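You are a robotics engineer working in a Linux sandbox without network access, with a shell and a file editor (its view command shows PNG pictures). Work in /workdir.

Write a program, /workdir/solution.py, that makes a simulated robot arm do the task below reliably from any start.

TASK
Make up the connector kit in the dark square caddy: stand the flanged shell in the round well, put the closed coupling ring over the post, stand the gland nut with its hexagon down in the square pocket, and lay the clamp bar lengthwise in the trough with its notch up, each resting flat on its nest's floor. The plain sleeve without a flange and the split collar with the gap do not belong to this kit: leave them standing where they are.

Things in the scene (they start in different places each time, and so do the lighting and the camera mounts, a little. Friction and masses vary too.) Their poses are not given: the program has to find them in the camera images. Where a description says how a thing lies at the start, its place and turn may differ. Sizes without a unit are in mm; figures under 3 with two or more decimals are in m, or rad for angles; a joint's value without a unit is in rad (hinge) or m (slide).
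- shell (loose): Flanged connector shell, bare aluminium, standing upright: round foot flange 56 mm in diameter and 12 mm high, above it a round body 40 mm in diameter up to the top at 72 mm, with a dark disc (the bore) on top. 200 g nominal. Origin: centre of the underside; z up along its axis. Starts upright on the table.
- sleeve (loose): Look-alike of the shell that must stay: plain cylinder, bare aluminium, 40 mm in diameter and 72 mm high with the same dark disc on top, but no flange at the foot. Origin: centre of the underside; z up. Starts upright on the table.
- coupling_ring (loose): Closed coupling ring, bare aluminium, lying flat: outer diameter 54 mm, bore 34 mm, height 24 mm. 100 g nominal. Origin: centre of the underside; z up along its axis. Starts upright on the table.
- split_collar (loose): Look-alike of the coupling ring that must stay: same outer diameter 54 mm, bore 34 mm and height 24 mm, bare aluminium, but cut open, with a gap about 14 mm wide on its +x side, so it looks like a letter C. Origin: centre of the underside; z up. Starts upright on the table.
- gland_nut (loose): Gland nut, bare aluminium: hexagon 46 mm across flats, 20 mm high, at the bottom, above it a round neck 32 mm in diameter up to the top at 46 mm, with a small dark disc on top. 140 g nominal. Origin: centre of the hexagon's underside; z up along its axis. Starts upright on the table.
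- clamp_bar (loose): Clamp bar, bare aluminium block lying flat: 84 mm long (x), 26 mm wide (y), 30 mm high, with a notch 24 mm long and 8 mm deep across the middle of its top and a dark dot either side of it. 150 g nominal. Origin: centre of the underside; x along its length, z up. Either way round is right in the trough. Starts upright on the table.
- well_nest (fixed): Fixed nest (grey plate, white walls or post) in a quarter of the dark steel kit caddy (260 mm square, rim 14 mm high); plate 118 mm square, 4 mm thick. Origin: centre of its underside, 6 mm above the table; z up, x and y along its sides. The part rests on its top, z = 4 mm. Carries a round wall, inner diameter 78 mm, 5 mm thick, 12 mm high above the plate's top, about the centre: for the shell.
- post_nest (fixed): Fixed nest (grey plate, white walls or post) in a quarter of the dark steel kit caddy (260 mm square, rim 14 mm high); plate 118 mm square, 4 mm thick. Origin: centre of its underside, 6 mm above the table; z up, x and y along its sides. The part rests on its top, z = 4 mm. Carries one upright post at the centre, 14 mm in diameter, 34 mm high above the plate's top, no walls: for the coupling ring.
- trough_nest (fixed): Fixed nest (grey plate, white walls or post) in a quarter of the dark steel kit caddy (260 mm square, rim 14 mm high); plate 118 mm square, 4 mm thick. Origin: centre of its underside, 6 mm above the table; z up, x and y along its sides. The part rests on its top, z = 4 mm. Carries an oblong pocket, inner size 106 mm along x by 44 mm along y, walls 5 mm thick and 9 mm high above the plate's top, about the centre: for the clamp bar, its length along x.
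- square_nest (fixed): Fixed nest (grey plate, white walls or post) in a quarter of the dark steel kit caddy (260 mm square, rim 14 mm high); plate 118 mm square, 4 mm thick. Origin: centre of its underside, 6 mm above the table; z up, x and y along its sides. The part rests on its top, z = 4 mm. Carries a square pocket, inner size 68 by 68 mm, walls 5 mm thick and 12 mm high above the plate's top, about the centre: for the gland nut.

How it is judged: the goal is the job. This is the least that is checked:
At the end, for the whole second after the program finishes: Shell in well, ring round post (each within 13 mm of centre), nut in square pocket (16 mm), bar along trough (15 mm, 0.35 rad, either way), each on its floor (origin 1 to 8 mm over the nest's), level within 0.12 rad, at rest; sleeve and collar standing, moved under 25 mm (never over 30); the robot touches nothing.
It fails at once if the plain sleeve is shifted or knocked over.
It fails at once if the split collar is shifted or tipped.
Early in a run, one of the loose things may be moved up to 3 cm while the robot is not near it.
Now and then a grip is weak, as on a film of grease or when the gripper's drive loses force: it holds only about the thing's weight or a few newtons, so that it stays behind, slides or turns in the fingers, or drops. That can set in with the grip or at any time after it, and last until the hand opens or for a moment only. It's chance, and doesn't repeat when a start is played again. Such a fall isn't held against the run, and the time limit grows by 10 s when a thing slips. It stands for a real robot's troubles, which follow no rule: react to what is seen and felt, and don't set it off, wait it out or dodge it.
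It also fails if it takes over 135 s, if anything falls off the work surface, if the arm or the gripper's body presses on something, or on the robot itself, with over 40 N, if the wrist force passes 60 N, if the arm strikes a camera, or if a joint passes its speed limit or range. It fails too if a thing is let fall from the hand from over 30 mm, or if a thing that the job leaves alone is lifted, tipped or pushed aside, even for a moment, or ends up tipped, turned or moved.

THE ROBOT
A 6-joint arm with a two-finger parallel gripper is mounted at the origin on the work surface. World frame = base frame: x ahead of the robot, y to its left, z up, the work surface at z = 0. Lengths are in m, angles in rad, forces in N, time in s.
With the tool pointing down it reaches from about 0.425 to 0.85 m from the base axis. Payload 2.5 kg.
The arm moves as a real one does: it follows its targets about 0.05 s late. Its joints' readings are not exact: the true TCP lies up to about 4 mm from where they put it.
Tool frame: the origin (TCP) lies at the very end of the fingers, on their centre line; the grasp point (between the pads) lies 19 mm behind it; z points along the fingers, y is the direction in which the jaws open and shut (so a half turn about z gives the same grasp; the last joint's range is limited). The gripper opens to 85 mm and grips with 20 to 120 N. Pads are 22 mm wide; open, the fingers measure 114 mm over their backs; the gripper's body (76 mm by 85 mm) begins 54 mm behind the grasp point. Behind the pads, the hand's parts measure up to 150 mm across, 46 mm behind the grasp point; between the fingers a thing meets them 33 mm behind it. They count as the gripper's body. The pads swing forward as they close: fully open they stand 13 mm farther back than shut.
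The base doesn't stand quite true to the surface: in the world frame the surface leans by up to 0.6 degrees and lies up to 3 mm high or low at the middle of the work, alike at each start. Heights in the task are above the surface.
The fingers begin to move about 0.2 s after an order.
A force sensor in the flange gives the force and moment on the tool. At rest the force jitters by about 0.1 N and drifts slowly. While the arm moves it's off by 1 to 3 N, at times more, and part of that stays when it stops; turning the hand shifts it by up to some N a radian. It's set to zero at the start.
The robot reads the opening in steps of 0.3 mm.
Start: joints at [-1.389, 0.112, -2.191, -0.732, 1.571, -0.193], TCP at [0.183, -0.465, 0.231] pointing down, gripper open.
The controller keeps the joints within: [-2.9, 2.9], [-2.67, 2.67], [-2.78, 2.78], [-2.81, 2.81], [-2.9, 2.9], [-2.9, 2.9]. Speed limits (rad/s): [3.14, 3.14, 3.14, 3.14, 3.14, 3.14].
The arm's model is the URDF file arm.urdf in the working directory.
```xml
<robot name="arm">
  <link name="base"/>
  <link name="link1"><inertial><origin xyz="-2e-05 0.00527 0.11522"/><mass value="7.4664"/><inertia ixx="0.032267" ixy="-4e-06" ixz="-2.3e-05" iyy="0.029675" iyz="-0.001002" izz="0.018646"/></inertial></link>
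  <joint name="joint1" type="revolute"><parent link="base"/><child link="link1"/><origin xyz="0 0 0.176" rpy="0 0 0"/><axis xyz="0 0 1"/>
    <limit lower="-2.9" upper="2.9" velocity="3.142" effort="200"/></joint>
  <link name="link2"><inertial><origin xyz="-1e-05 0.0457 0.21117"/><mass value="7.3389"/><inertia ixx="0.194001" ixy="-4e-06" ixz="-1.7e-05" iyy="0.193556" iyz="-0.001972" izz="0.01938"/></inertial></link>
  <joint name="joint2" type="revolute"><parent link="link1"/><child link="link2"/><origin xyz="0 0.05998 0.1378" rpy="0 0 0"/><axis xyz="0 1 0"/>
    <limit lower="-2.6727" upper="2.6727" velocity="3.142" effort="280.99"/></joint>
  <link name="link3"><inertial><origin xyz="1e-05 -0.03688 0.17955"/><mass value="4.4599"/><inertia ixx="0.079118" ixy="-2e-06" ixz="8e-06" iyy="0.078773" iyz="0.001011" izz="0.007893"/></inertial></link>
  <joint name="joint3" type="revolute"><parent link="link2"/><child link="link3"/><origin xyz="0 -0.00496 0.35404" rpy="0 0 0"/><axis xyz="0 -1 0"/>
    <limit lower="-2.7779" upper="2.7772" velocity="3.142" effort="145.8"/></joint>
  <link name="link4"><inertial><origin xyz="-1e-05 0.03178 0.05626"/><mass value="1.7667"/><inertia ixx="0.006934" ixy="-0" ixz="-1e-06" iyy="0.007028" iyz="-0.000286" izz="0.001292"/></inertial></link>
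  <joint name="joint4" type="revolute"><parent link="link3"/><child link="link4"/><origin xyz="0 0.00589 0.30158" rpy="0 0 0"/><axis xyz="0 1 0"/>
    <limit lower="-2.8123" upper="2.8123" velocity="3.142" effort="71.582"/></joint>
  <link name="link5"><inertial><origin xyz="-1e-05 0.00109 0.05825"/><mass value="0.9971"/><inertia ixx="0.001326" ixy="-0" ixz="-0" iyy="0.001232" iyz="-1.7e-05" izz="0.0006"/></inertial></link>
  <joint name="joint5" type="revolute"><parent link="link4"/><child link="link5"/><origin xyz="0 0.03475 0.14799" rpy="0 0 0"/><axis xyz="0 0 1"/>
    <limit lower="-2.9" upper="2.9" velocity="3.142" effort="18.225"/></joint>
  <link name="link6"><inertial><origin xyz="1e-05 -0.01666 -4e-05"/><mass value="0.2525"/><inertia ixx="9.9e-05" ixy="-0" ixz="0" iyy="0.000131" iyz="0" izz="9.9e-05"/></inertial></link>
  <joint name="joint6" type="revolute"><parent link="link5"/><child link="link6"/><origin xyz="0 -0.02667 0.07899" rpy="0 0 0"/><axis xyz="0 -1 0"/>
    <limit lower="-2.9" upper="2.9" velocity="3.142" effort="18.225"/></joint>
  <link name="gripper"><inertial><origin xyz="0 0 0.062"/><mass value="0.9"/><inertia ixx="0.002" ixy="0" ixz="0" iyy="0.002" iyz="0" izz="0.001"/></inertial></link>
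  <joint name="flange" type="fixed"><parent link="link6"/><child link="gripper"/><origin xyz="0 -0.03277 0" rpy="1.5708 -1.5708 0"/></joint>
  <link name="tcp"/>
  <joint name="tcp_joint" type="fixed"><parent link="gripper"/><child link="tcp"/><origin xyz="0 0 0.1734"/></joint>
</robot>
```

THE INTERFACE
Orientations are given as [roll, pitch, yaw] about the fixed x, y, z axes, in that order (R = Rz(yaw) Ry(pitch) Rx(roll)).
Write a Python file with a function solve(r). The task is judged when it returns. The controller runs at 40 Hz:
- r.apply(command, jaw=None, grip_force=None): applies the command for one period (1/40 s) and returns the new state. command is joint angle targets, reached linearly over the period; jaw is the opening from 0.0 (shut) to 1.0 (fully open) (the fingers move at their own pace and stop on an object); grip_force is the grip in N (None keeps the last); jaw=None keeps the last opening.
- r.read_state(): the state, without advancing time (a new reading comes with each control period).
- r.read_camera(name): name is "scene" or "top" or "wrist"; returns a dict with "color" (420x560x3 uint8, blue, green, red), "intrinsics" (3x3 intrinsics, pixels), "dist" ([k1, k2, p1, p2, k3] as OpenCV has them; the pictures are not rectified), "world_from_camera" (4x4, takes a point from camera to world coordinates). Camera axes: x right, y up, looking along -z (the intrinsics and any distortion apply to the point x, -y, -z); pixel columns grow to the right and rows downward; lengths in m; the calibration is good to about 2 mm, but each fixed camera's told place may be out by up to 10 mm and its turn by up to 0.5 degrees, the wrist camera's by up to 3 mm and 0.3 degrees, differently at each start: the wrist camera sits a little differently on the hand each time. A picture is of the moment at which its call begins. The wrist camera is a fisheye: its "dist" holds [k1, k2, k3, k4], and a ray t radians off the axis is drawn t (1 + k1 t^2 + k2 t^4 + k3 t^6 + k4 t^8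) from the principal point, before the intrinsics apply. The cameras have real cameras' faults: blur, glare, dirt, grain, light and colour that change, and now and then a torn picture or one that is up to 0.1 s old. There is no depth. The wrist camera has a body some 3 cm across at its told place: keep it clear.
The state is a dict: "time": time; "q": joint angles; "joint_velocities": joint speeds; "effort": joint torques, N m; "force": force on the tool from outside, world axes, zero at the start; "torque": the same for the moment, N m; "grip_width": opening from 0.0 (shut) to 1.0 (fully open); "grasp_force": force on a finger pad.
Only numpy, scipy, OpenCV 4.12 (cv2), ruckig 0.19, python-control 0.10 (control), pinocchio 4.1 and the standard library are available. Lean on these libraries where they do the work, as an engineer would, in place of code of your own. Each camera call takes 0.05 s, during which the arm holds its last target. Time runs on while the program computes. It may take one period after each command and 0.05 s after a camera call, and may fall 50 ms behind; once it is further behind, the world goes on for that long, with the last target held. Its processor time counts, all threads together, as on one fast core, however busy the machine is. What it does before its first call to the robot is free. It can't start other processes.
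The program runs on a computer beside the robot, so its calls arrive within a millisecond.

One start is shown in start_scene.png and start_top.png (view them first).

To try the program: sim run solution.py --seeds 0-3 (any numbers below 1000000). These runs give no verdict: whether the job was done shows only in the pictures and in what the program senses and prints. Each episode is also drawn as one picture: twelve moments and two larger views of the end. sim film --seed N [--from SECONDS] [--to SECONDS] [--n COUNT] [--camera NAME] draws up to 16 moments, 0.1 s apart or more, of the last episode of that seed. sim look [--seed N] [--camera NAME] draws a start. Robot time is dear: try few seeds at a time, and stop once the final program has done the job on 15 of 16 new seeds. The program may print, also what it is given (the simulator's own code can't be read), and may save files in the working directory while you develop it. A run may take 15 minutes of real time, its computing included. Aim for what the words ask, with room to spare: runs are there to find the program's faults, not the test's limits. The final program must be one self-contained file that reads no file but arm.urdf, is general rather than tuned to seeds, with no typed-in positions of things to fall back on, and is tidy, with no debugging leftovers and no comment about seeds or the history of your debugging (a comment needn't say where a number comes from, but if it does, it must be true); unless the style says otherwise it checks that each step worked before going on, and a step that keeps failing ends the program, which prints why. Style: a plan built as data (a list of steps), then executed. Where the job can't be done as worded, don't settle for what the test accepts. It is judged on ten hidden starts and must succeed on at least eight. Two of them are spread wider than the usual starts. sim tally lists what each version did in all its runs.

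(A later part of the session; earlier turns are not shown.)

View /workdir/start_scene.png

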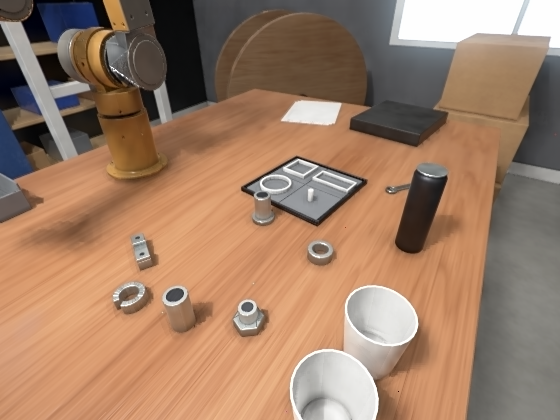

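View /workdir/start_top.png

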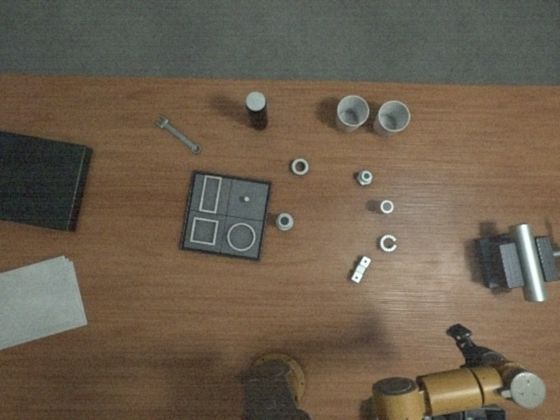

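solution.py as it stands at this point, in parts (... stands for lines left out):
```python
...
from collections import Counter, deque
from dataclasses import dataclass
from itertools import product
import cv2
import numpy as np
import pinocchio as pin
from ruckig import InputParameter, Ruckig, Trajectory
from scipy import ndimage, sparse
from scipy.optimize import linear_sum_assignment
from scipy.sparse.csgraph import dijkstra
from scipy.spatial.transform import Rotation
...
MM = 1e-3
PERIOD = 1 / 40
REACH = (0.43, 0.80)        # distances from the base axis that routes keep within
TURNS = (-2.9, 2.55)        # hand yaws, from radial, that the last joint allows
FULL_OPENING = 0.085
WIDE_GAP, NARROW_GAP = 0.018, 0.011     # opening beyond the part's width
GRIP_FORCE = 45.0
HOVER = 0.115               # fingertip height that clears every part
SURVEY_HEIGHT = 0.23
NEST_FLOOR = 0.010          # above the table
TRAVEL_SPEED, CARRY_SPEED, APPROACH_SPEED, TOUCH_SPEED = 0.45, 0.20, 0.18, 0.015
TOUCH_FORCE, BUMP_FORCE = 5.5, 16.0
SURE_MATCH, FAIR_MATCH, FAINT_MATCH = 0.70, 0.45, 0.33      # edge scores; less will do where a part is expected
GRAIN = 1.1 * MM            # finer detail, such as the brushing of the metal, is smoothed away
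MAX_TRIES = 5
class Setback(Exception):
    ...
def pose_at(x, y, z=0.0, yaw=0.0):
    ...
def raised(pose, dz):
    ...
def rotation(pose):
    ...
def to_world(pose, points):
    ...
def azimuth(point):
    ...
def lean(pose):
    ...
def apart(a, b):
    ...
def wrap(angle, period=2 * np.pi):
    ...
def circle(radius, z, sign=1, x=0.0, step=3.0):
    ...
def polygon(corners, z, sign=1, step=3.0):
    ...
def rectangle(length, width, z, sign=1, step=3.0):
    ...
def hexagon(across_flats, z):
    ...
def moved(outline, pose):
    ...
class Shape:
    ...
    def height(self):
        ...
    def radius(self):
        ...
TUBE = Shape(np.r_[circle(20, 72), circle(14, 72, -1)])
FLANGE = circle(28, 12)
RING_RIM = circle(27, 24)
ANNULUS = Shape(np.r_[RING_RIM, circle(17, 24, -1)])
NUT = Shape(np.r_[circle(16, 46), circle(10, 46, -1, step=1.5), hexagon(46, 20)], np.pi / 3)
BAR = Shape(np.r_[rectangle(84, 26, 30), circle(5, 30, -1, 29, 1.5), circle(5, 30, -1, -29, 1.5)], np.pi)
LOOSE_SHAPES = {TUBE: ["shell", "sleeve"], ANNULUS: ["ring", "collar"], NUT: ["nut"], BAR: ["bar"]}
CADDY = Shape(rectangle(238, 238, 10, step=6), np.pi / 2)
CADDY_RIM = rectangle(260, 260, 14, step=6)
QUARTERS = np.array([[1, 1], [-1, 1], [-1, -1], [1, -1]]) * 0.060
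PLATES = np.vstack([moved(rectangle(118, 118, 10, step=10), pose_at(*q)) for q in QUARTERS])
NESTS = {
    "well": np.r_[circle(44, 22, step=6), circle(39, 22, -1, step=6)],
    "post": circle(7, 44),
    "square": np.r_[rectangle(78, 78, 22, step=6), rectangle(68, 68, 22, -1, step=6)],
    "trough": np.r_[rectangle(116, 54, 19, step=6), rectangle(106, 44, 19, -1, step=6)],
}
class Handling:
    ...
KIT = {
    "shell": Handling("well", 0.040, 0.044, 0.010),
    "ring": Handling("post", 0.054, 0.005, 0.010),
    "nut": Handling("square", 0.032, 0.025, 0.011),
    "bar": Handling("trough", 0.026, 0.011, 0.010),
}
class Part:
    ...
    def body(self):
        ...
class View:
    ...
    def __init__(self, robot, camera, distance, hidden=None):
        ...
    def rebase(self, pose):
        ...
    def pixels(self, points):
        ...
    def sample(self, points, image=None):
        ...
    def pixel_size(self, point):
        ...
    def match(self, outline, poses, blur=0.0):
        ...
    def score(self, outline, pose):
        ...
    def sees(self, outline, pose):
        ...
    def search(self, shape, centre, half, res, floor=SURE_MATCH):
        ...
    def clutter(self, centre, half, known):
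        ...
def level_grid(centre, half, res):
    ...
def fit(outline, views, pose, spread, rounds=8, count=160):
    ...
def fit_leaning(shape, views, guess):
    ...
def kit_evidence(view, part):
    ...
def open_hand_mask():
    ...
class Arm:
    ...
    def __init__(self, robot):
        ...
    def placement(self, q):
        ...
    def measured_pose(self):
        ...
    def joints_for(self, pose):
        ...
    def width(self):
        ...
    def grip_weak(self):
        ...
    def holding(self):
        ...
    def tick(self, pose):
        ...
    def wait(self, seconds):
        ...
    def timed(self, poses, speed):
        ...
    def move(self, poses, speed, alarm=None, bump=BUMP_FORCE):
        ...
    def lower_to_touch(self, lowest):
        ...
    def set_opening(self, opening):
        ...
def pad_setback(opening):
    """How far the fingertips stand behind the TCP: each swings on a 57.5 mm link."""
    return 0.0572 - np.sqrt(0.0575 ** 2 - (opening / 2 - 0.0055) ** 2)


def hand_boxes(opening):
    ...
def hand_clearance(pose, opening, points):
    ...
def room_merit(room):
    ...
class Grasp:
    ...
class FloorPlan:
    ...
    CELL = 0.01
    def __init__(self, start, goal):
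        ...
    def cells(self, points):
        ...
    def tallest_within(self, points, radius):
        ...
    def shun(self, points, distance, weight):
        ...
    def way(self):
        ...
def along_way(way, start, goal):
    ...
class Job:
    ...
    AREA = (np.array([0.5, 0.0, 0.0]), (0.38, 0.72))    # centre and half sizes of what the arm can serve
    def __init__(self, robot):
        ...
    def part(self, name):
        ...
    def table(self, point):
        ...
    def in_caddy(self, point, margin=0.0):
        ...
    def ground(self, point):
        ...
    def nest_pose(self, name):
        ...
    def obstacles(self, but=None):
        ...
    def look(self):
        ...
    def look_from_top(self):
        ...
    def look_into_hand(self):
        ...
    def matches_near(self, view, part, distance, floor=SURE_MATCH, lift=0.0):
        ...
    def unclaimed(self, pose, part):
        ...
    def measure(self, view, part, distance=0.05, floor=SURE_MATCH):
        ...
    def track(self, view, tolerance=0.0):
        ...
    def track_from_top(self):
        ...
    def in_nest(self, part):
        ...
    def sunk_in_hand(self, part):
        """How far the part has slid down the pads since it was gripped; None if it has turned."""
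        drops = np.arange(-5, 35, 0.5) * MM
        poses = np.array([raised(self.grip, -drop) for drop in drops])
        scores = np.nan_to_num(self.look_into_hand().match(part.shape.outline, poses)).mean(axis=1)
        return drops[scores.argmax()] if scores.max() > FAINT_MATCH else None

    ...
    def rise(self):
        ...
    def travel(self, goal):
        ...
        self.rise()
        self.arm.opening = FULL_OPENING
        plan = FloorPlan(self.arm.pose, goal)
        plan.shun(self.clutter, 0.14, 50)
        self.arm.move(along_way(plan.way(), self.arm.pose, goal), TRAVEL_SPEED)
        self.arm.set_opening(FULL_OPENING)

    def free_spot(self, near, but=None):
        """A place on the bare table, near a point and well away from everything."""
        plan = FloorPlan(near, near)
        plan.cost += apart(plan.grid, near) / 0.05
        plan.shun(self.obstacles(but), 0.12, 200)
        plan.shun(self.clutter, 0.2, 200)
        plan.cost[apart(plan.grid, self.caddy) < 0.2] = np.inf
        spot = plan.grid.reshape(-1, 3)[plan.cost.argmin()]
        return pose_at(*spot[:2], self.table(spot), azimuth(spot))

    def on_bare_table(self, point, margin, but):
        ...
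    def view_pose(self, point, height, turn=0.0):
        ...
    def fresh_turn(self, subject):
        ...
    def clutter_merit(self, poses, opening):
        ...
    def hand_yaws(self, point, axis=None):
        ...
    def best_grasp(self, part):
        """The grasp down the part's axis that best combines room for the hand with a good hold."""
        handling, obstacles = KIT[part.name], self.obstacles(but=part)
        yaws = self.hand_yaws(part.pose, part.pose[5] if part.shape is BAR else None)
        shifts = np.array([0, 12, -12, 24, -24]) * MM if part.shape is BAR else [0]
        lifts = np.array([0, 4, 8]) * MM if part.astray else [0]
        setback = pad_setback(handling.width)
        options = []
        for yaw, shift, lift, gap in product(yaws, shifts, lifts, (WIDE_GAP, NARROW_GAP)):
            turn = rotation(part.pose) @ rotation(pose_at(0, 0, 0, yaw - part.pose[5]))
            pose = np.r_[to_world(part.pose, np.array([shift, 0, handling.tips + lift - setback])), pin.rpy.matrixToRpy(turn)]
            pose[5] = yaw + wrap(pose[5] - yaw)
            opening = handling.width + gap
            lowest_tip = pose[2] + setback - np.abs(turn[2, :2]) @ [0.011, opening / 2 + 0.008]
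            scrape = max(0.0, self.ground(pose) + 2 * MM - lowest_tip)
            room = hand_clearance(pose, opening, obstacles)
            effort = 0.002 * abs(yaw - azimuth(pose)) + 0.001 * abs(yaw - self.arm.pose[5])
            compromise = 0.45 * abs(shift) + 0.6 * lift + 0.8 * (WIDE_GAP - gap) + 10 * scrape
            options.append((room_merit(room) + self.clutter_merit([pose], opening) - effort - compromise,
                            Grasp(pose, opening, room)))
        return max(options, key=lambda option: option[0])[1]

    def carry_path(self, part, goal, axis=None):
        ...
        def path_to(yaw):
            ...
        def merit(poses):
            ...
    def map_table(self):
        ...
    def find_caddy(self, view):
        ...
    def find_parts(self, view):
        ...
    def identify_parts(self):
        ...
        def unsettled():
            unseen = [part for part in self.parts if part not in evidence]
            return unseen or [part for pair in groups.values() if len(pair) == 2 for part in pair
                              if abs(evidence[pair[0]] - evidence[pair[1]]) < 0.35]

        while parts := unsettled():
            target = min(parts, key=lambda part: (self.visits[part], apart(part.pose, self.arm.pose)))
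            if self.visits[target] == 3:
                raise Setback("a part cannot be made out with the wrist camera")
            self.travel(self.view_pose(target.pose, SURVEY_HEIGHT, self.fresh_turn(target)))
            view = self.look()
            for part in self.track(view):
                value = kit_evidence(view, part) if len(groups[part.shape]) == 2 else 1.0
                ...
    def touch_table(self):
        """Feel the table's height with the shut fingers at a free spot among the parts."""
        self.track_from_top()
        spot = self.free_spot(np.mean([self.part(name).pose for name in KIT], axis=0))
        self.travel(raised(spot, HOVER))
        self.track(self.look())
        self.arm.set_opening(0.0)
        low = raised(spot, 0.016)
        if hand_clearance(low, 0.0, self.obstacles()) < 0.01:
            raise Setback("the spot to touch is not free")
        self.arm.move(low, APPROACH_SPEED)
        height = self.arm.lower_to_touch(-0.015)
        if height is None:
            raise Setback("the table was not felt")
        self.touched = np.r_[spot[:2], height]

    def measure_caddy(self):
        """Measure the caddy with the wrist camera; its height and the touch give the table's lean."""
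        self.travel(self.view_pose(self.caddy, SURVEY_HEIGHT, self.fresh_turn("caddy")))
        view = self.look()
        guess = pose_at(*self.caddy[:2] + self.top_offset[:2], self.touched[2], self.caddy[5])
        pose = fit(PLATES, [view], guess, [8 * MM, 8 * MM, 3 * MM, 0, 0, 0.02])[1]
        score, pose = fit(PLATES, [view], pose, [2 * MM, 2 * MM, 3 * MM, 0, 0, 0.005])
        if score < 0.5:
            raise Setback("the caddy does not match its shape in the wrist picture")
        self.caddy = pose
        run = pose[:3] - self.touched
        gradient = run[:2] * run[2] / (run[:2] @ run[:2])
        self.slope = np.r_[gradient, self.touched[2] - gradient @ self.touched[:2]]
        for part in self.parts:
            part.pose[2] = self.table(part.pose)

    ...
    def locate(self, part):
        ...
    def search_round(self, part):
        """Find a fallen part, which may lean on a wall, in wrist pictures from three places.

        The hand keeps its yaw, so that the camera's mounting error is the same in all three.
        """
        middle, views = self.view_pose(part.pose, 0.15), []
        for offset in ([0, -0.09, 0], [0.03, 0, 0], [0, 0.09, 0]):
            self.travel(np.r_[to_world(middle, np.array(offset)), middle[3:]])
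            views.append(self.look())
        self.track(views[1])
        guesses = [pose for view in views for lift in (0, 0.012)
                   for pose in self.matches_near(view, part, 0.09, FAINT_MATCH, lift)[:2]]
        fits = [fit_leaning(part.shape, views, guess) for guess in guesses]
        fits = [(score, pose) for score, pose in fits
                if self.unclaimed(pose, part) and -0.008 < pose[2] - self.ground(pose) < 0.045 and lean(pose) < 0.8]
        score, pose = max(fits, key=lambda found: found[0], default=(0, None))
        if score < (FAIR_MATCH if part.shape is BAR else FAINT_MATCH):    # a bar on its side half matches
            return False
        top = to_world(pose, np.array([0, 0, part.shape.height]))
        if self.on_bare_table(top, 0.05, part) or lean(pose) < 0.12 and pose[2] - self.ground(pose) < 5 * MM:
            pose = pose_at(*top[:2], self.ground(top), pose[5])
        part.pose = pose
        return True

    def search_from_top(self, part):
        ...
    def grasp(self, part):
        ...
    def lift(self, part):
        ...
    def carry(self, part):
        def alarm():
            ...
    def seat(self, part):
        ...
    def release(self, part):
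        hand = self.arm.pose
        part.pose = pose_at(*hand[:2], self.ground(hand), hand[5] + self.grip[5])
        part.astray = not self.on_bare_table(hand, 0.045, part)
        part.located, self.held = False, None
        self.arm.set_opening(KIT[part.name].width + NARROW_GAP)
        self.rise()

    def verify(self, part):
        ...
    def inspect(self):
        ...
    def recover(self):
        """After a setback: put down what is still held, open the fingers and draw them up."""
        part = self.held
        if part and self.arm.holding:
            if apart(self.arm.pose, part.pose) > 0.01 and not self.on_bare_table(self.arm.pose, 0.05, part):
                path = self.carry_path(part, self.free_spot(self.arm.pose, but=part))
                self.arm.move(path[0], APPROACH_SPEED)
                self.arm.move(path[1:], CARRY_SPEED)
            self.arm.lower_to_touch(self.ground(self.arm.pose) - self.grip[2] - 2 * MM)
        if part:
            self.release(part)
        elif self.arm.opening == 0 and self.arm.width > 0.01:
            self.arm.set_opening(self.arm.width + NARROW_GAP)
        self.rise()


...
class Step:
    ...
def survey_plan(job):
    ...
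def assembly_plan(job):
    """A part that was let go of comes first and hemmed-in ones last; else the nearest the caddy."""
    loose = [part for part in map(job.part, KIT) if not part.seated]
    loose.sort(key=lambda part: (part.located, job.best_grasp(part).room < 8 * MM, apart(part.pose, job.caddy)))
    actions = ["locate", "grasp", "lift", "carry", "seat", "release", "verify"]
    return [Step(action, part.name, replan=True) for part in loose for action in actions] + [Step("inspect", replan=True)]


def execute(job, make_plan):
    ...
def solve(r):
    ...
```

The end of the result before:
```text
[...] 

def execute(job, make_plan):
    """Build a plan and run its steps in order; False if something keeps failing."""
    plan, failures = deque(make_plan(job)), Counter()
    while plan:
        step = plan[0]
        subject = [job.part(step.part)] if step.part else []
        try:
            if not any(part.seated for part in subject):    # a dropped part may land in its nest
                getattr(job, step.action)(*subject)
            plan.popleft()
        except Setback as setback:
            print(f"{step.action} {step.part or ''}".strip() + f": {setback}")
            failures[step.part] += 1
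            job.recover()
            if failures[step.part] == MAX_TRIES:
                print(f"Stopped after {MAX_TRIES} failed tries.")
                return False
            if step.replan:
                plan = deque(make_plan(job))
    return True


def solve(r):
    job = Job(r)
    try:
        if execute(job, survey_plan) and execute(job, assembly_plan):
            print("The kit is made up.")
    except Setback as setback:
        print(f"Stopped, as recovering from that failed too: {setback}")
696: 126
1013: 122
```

```bash
cd /workdir; cat > dev/edit7.py <<'E'
exec(open('dev/ed.py').read())
rep('''    """How far the fingertips stand behind the TCP: each swings on a 57.5 mm link."""''','''    """How far the fingertips stand behind the TCP, modelled as a swing on a 57.5 mm link."""''')
rep('''"""How far the part has slid down the pads since it was gripped; None if it has turned."""''','''"""How far the part has slid down the pads; None if it is not recognised, as when turned."""''')
rep('''    def free_spot(self, near, but=None):''','''    def free_spot(self, near, from_caddy=0.2, but=None):''')
rep("apart(plan.grid, self.caddy) < 0.2]","apart(plan.grid, self.caddy) < from_caddy]")
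rep("for name in KIT], axis=0))\n        self.travel(raised","for name in KIT], axis=0), from_caddy=0.32)\n        self.travel(raised")
rep("apart(self.arm.pose, part.pose) > 0.01 and","apart(self.arm.pose, part.pose) > 0.03 and")
rep("part.pose = pose_at(*hand[:2], self.ground(hand), hand[5] + self.grip[5])","part.pose = pose_at(*to_world(hand, self.grip[:3])[:2], self.ground(hand), hand[5] + self.grip[5])")
rep('''        fits = [(score, pose) for score, pose in fits
                if self.unclaimed(pose, part) and -0.008 < pose[2] - self.ground(pose) < 0.045 and lean(pose) < 0.8]
        score, pose = max(fits, key=lambda found: found[0], default=(0, None))
''','''        upwards = np.array([0, 0, part.shape.height])
        fits = [(score, pose) for score, pose in fits if self.unclaimed(to_world(pose, upwards), part)
                and -0.008 < pose[2] - self.ground(pose) < 0.045 and lean(pose) < 0.8]
        score, pose = max(fits, key=lambda found: found[0], default=(0, None))
''')
rep("top = to_world(pose, np.array([0, 0, part.shape.height]))","top = to_world(pose, upwards)")
rep('''            pose = np.r_[to_world(part.pose, np.array([shift, 0, handling.tips + lift - setback])), pin.rpy.matrixToRpy(turn)]
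''','''            point = to_world(part.pose, np.array([shift, 0, handling.tips + lift - setback]))
            pose = np.r_[point, pin.rpy.matrixToRpy(turn)]
''')
rep('''    return [Step(action, part.name, replan=True) for part in loose for action in actions] + [Step("inspect", replan=True)]''','''    transfers = [Step(action, part.name, replan=True) for part in loose for action in actions]
    return transfers + [Step("inspect", replan=True)]''')
rep('''        view = self.look()
        pose = self.measure(view, part, 0.02, FAIR_MATCH)
        if pose is None:''','''        pose = self.measure(self.look(), part, 0.02, FAIR_MATCH)
        if pose is None:''')
save()
E
python dev/edit7.py; sim run solution.py --seeds 100-107 | tee f1.txt
```

```text
seed 100: ran (74.18 s, 1.78 s of it while the program computed)
  peaks (forces smoothed over 0.04 s; joint_speed as a share of its limit): {'wrist_N': 7.53, 'joint_speed': 0.48}
  printed:
    grasp bar: the grip is weak
    shell: 0.2 mm from the centre of the well
    ring: 0.6 mm from the centre of the post
    nut: 0.4 mm from the centre of the square
    bar: 0.5 mm from the centre of the trough
    The kit is made up.
seed 101: ran (75.69 s, 1.97 s of it while the program computed)
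  peaks (forces smoothed over 0.04 s; joint_speed as a share of its limit): {'wrist_N': 14.53, 'joint_speed': 0.55}
  printed:
    shell: 0.7 mm from the centre of the well
    ring: 0.2 mm from the centre of the post
    nut: 0.2 mm from the centre of the square
    bar: 1.4 mm from the centre of the trough
    The kit is made up.
seed 102: ran (78.52 s, 1.79 s of it while the program computed)
  peaks (forces smoothed over 0.04 s; joint_speed as a share of its limit): {'wrist_N': 12.42, 'joint_speed': 0.48}
  printed:
    shell: 2.5 mm from the centre of the well
    ring: 4.5 mm from the centre of the post
    nut: 2.3 mm from the centre of the square
    bar: 1.7 mm from the centre of the trough
    The kit is made up.
seed 103: ran (76.67 s, 1.87 s of it while the program computed)
  peaks (forces smoothed over 0.04 s; joint_speed as a share of its limit): {'wrist_N': 15.01, 'joint_speed': 0.43}
  printed:
    grasp ring: the grip is weak
    shell: 1.1 mm from the centre of the well
    ring: 0.5 mm from the centre of the post
    nut: 0.6 mm from the centre of the square
    bar: 0.9 mm from the centre of the trough
    The kit is made up.
seed 104: ran (74.08 s, 1.62 s of it while the program computed)
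  peaks (forces smoothed over 0.04 s; joint_speed as a share of its limit): {'wrist_N': 13.09, 'joint_speed': 0.41}
  printed:
    shell: 0.2 mm from the centre of the well
    ring: 0.1 mm from the centre of the post
    nut: 1.0 mm from the centre of the square
    bar: 1.7 mm from the centre of the trough
    The kit is made up.
seed 105: ran (69.38 s, 1.62 s of it while the program computed)
  peaks (forces smoothed over 0.04 s; joint_speed as a share of its limit): {'wrist_N': 14.19, 'joint_speed': 0.47}
  printed:
    shell: 0.3 mm from the centre of the well
    ring: 0.4 mm from the centre of the post
    nut: 1.2 mm from the centre of the square
    bar: 0.6 mm from the centre of the trough
    The kit is made up.
seed 106: ran (77.18 s, 2.08 s of it while the program computed)
  peaks (forces smoothed over 0.04 s; joint_speed as a share of its limit): {'wrist_N': 13.44, 'joint_speed': 0.52}
  printed:
    grasp bar: the grip is weak
    shell: 0.4 mm from the centre of the well
    ring: 0.6 mm from the centre of the post
    nut: 1.0 mm from the centre of the square
    bar: 0.8 mm from the centre of the trough
    The kit is made up.
seed 107: ran (78.29 s, 1.54 s of it while the program computed)
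  peaks (forces smoothed over 0.04 s; joint_speed as a share of its limit): {'wrist_N': 14.57, 'joint_speed': 0.46}
  printed:
    shell: 1.7 mm from the centre of the well
    ring: 1.1 mm from the centre of the post
    nut: 1.0 mm from the centre of the square
    bar: 0.5 mm from the centre of the trough
    The kit is made up.
seed 100 drawn, picture: /workdir/pics/film_41_100.png
seed 101 drawn, picture: /workdir/pics/film_41_101.png
seed 102 drawn, picture: /workdir/pics/film_41_102.png
seed 103 drawn, picture: /workdir/pics/film_41_103.png
seed 104 drawn, picture: /workdir/pics/film_41_104.png
seed 105 drawn, picture: /workdir/pics/film_41_105.png
seed 106 drawn, picture: /workdir/pics/film_41_106.png
seed 107 drawn, picture: /workdir/pics/film_41_107.png
8 run
```

```bash
cd /workdir; sim run solution.py --seeds 108-115 | tee f2.txt; sim tally; python - <<'E'
import cv2,glob,numpy as np
for k,rg in enumerate((range(100,108),range(108,116))):
    t=[]
    for s in rg:
        im=cv2.imread(sorted(glob.glob(f'pics/film_*_{s}.png'))[-1])[675:]; im=np.hstack([im[:330,60:560],im[80:410,680:1100]]); cv2.putText(im,str(s),(5,320),0,.8,(0,255,0),2); t.append(im)
    cv2.imwrite(f'm{k}.png',np.vstack([np.hstack(t[i:i+2]) for i in range(0,8,2)]))
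E
```

View /workdir/m0.png

View /workdir/m1.png

```text
seed 108: ran (72.79 s, 1.64 s of it while the program computed)
  peaks (forces smoothed over 0.04 s; joint_speed as a share of its limit): {'wrist_N': 7.36, 'joint_speed': 0.55}
  printed:
    shell: 1.7 mm from the centre of the well
    ring: 1.8 mm from the centre of the post
    nut: 1.4 mm from the centre of the square
    bar: 0.4 mm from the centre of the trough
    The kit is made up.
seed 109: ran (94.04 s, 2.97 s of it while the program computed)
  peaks (forces smoothed over 0.04 s; joint_speed as a share of its limit): {'wrist_N': 15.58, 'joint_speed': 0.5}
  printed:
    identify_parts: a part cannot be made out with the wrist camera
    lift nut: the part slid in the fingers
    shell: 1.2 mm from the centre of the well
    ring: 0.7 mm from the centre of the post
    nut: 0.5 mm from the centre of the square
    bar: 1.3 mm from the centre of the trough
    The kit is made up.
seed 110: ran (77.07 s, 1.74 s of it while the program computed)
  peaks (forces smoothed over 0.04 s; joint_speed as a share of its limit): {'wrist_N': 14.15, 'joint_speed': 0.44}
  printed:
    grasp nut: the grip is weak
    shell: 1.4 mm from the centre of the well
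    ring: 2.8 mm from the centre of the post
    nut: 1.4 mm from the centre of the square
    bar: 0.6 mm from the centre of the trough
    The kit is made up.
seed 111: ran (85.18 s, 1.63 s of it while the program computed)
  peaks (forces smoothed over 0.04 s; joint_speed as a share of its limit): {'wrist_N': 10.32, 'joint_speed': 0.52}
  printed:
    carry shell: the grip has gone weak
    shell: 0.4 mm from the centre of the well
    ring: 0.8 mm from the centre of the post
    nut: 0.7 mm from the centre of the square
    bar: 1.2 mm from the centre of the trough
    The kit is made up.
seed 112: ran (70.75 s, 1.77 s of it while the program computed)
  peaks (forces smoothed over 0.04 s; joint_speed as a share of its limit): {'wrist_N': 14.21, 'joint_speed': 0.52}
  printed:
    shell: 1.0 mm from the centre of the well
    ring: 0.3 mm from the centre of the post
    nut: 0.8 mm from the centre of the square
    bar: 1.1 mm from the centre of the trough
    The kit is made up.
seed 113: ran (83.68 s, 1.76 s of it while the program computed)
  peaks (forces smoothed over 0.04 s; joint_speed as a share of its limit): {'wrist_N': 14.92, 'joint_speed': 0.52}
  printed:
    lift ring: the part slid in the fingers
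    shell: 1.3 mm from the centre of the well
    ring: 0.6 mm from the centre of the post
    nut: 0.8 mm from the centre of the square
    bar: 0.8 mm from the centre of the trough
    The kit is made up.
seed 114: ran (74.29 s, 1.72 s of it while the program computed)
  peaks (forces smoothed over 0.04 s; joint_speed as a share of its limit): {'wrist_N': 9.85, 'joint_speed': 0.5}
  printed:
    shell: 1.0 mm from the centre of the well
    ring: 1.1 mm from the centre of the post
    nut: 1.0 mm from the centre of the square
    bar: 2.1 mm from the centre of the trough
    The kit is made up.
seed 115: ran (67.99 s, 1.59 s of it while the program computed)
  peaks (forces smoothed over 0.04 s; joint_speed as a share of its limit): {'wrist_N': 13.95, 'joint_speed': 0.52}
  printed:
    shell: 2.4 mm from the centre of the well
    ring: 1.1 mm from the centre of the post
    nut: 1.0 mm from the centre of the square
    bar: 0.8 mm from the centre of the trough
    The kit is made up.
seed 108 drawn, picture: /workdir/pics/film_49_108.png
seed 109 drawn, picture: /workdir/pics/film_49_109.png
seed 110 drawn, picture: /workdir/pics/film_49_110.png
seed 111 drawn, picture: /workdir/pics/film_49_111.png
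seed 112 drawn, picture: /workdir/pics/film_49_112.png
seed 113 drawn, picture: /workdir/pics/film_49_113.png
seed 114 drawn, picture: /workdir/pics/film_49_114.png
seed 115 drawn, picture: /workdir/pics/film_49_115.png
8 run
version 1, dev/p0.py: 1 runs, on seeds 0; peak wrist force 0 N, highest fall 0 mm, largest shift of a thing to be left alone 0 mm
version 2, dev/p1.py: 6 runs, on seeds 1-6; peak wrist force 2 N, highest fall 0 mm, largest shift of a thing to be left alone 0 mm
version 3, dev/p2.py: 3 runs, on seeds 1-3; peak wrist force 22 N, highest fall 0 mm, largest shift of a thing to be left alone 0 mm
version 4, dev/wrap.py: 14 runs, on seeds 1-13; peak wrist force 33 N, highest fall 0 mm, largest shift of a thing to be left alone 0 mm
version 5, dev/drop.py: 2 runs, on seeds 11,14; peak wrist force 15 N, highest fall 23 mm, largest shift of a thing to be left alone 0 mm
version 6, dev/drop.py: 4 runs, on seeds 15-18; peak wrist force 27 N, highest fall 21 mm, largest shift of a thing to be left alone 0 mm
version 7, dev/drop.py: 3 runs, on seeds 16-18; peak wrist force 15 N, highest fall 19 mm, largest shift of a thing to be left alone 0 mm
version 8, solution.py as it stands: 16 runs, on seeds 100-115; peak wrist force 16 N, highest fall 7 mm, largest shift of a thing to be left alone 0 mm
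```

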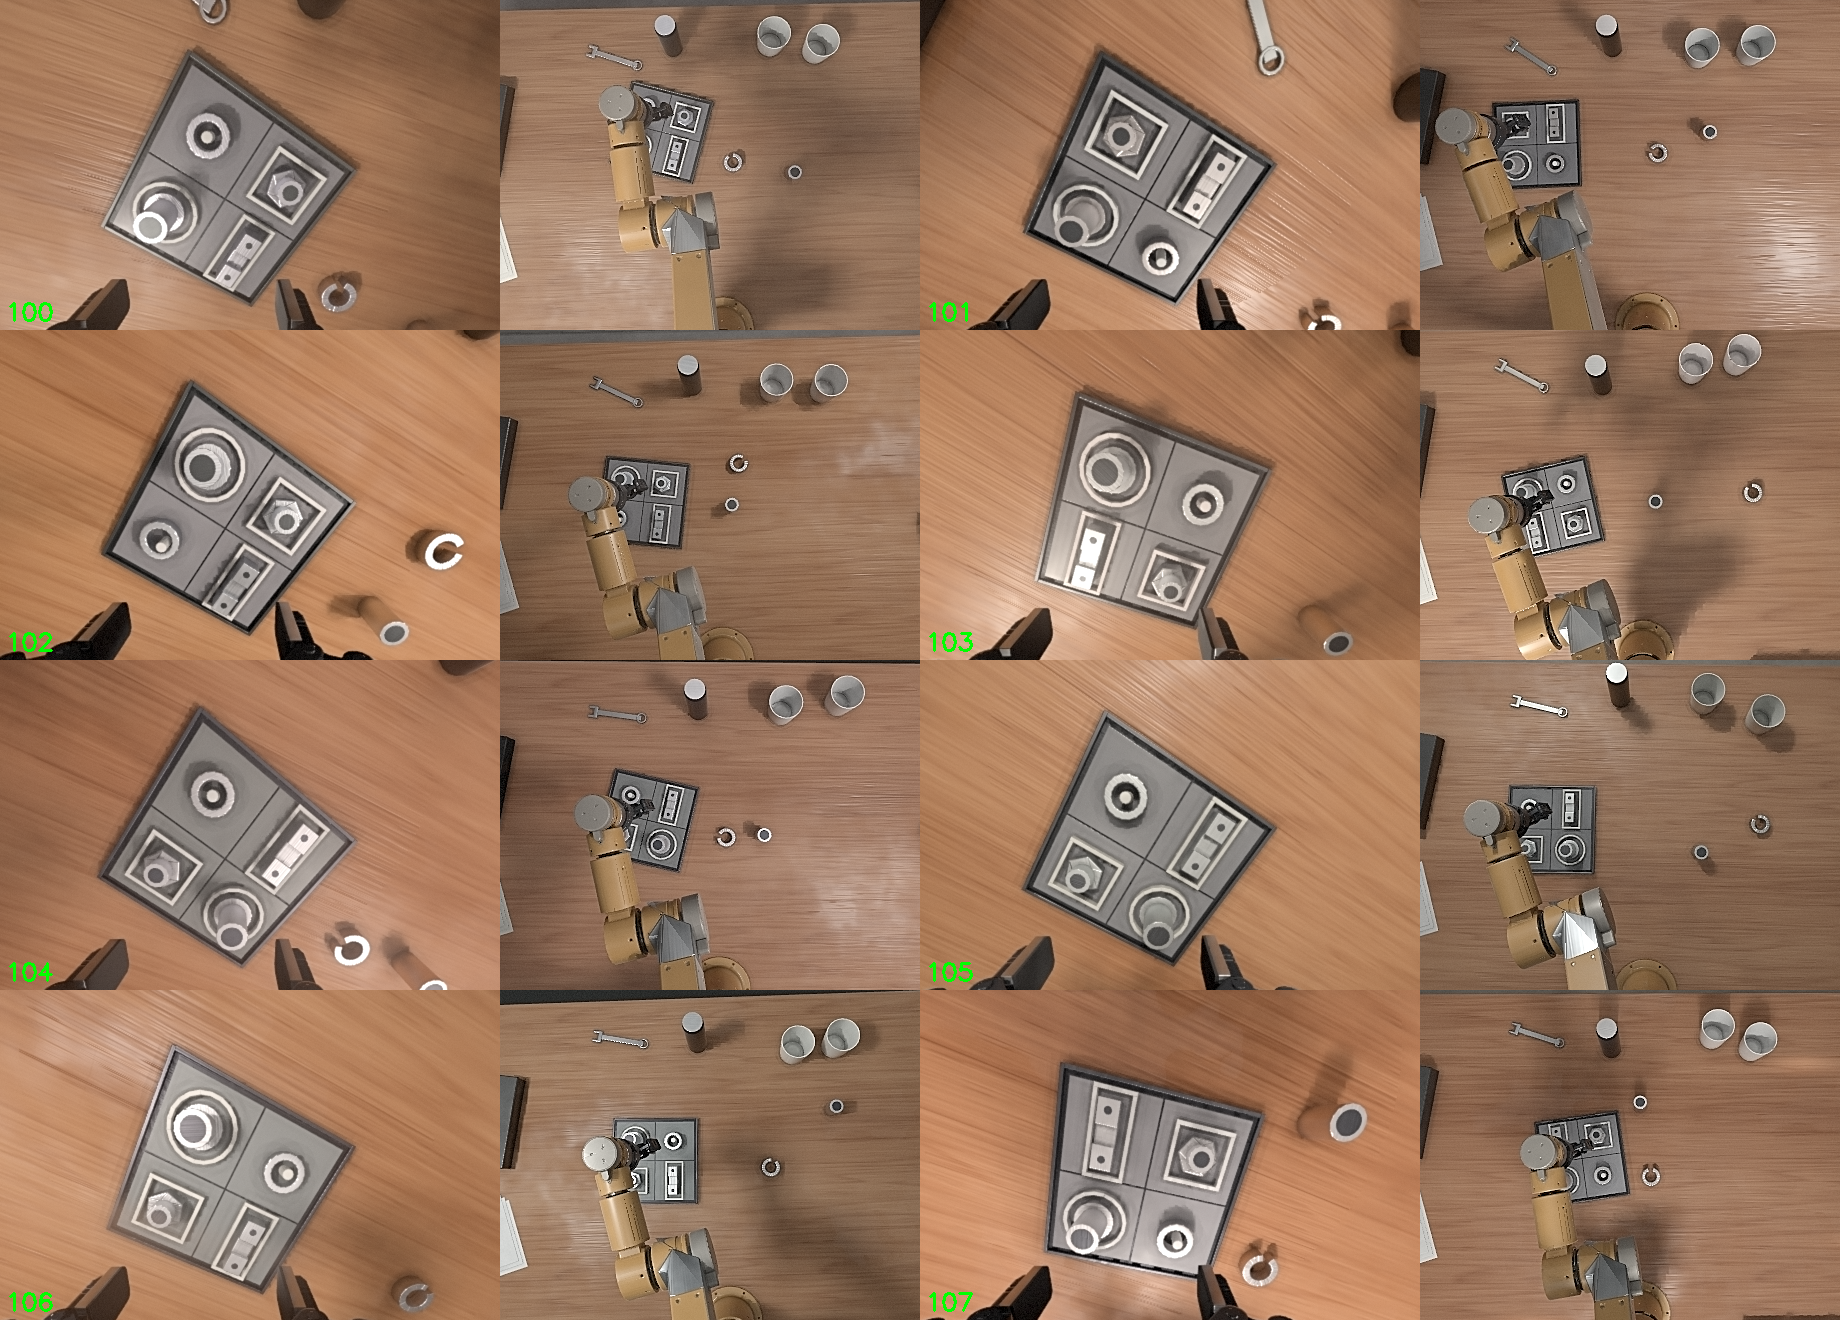

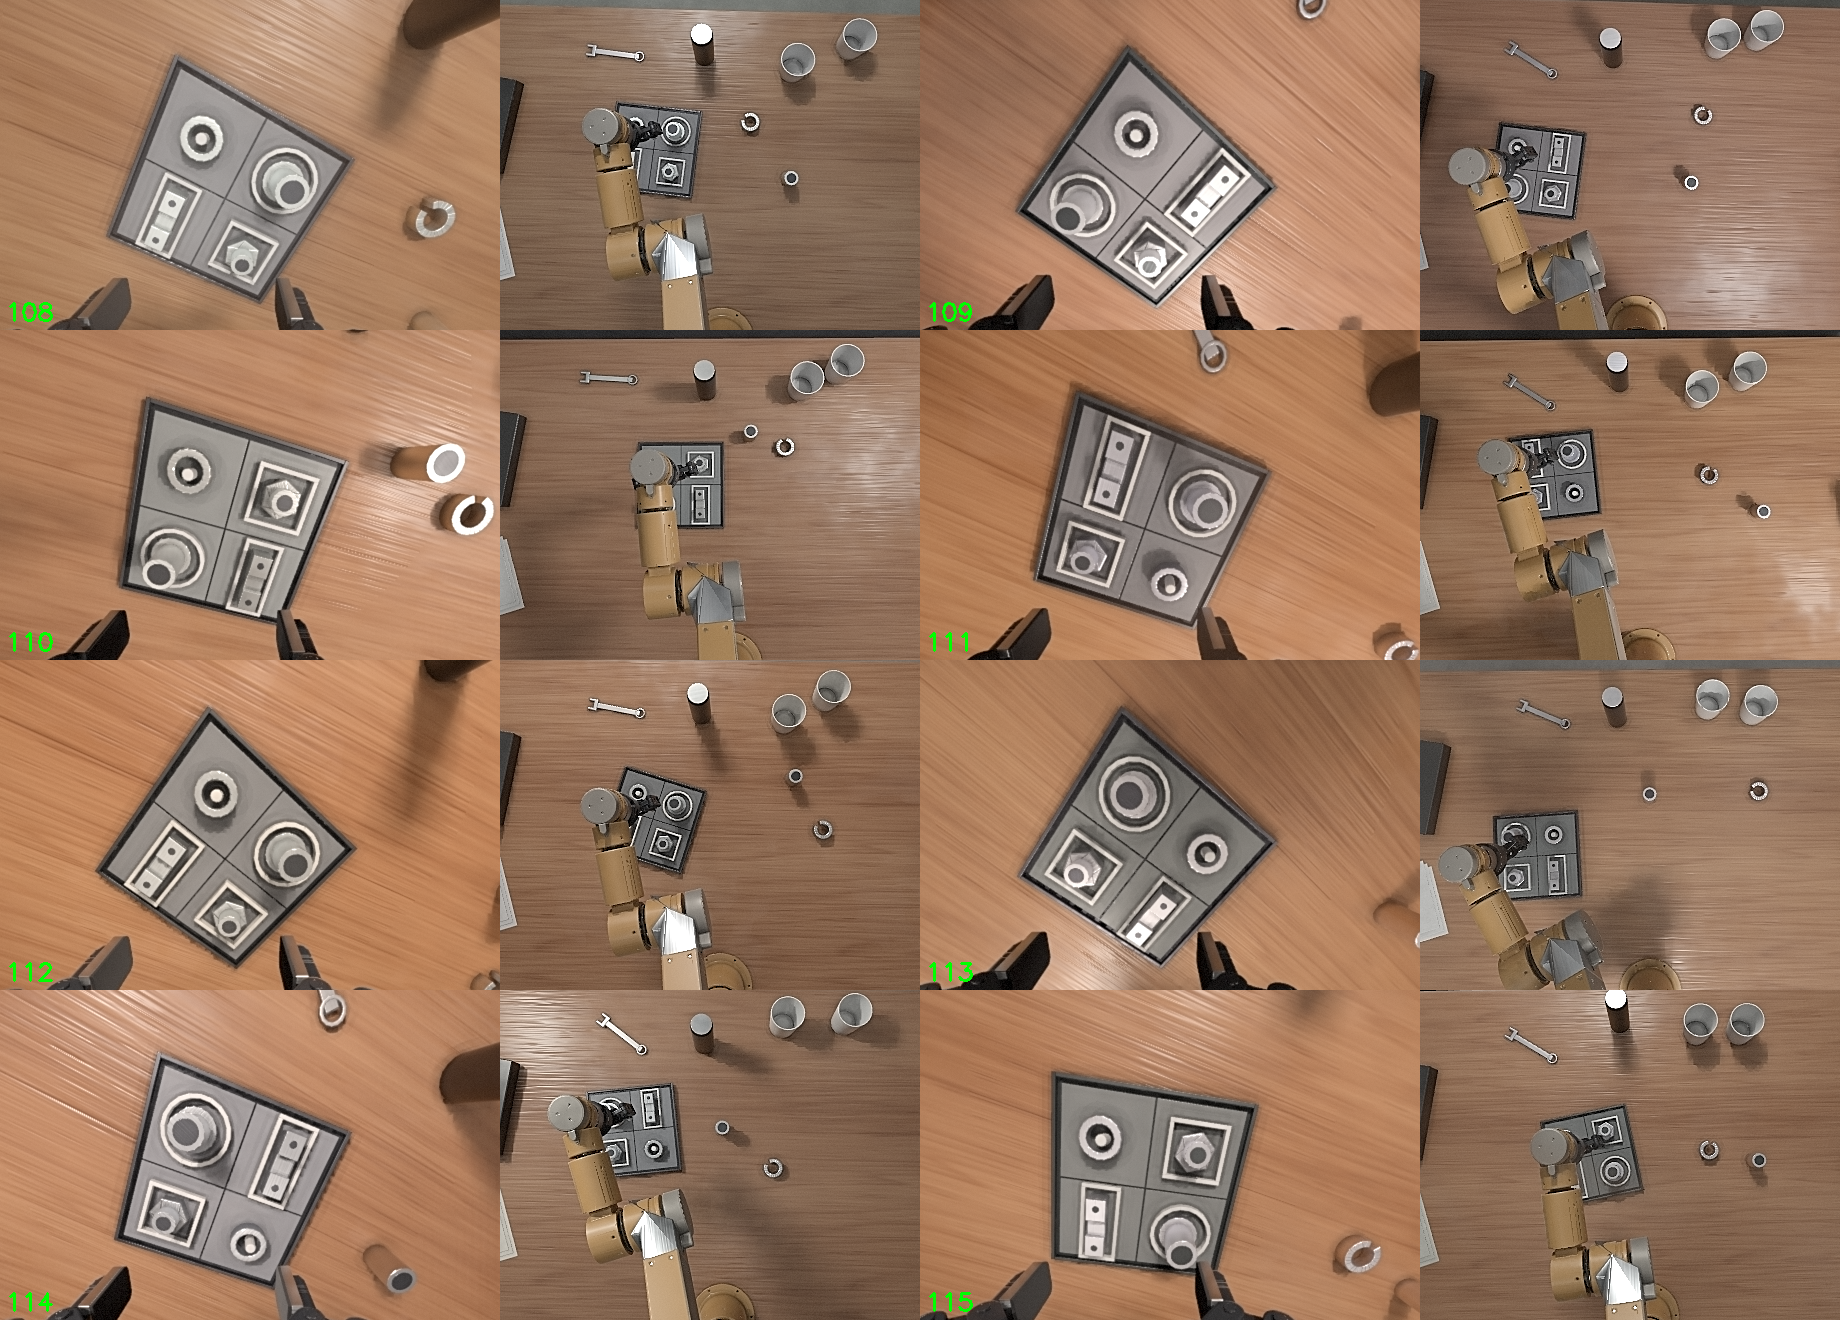

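```bash
cd /workdir; rm -rf m.png m0.png m1.png out.txt f1.txt f2.txt data __pycache__; grep -ciE "debug|seed" solution.py; sim tally | tail -1; ls
```

```text
0
version 8, solution.py as it stands: 16 runs, on seeds 100-115; peak wrist force 16 N, highest fall 7 mm, largest shift of a thing to be left alone 0 mm
arm.urdf
dev
pics
solution.py
start_scene.png
start_top.png
```

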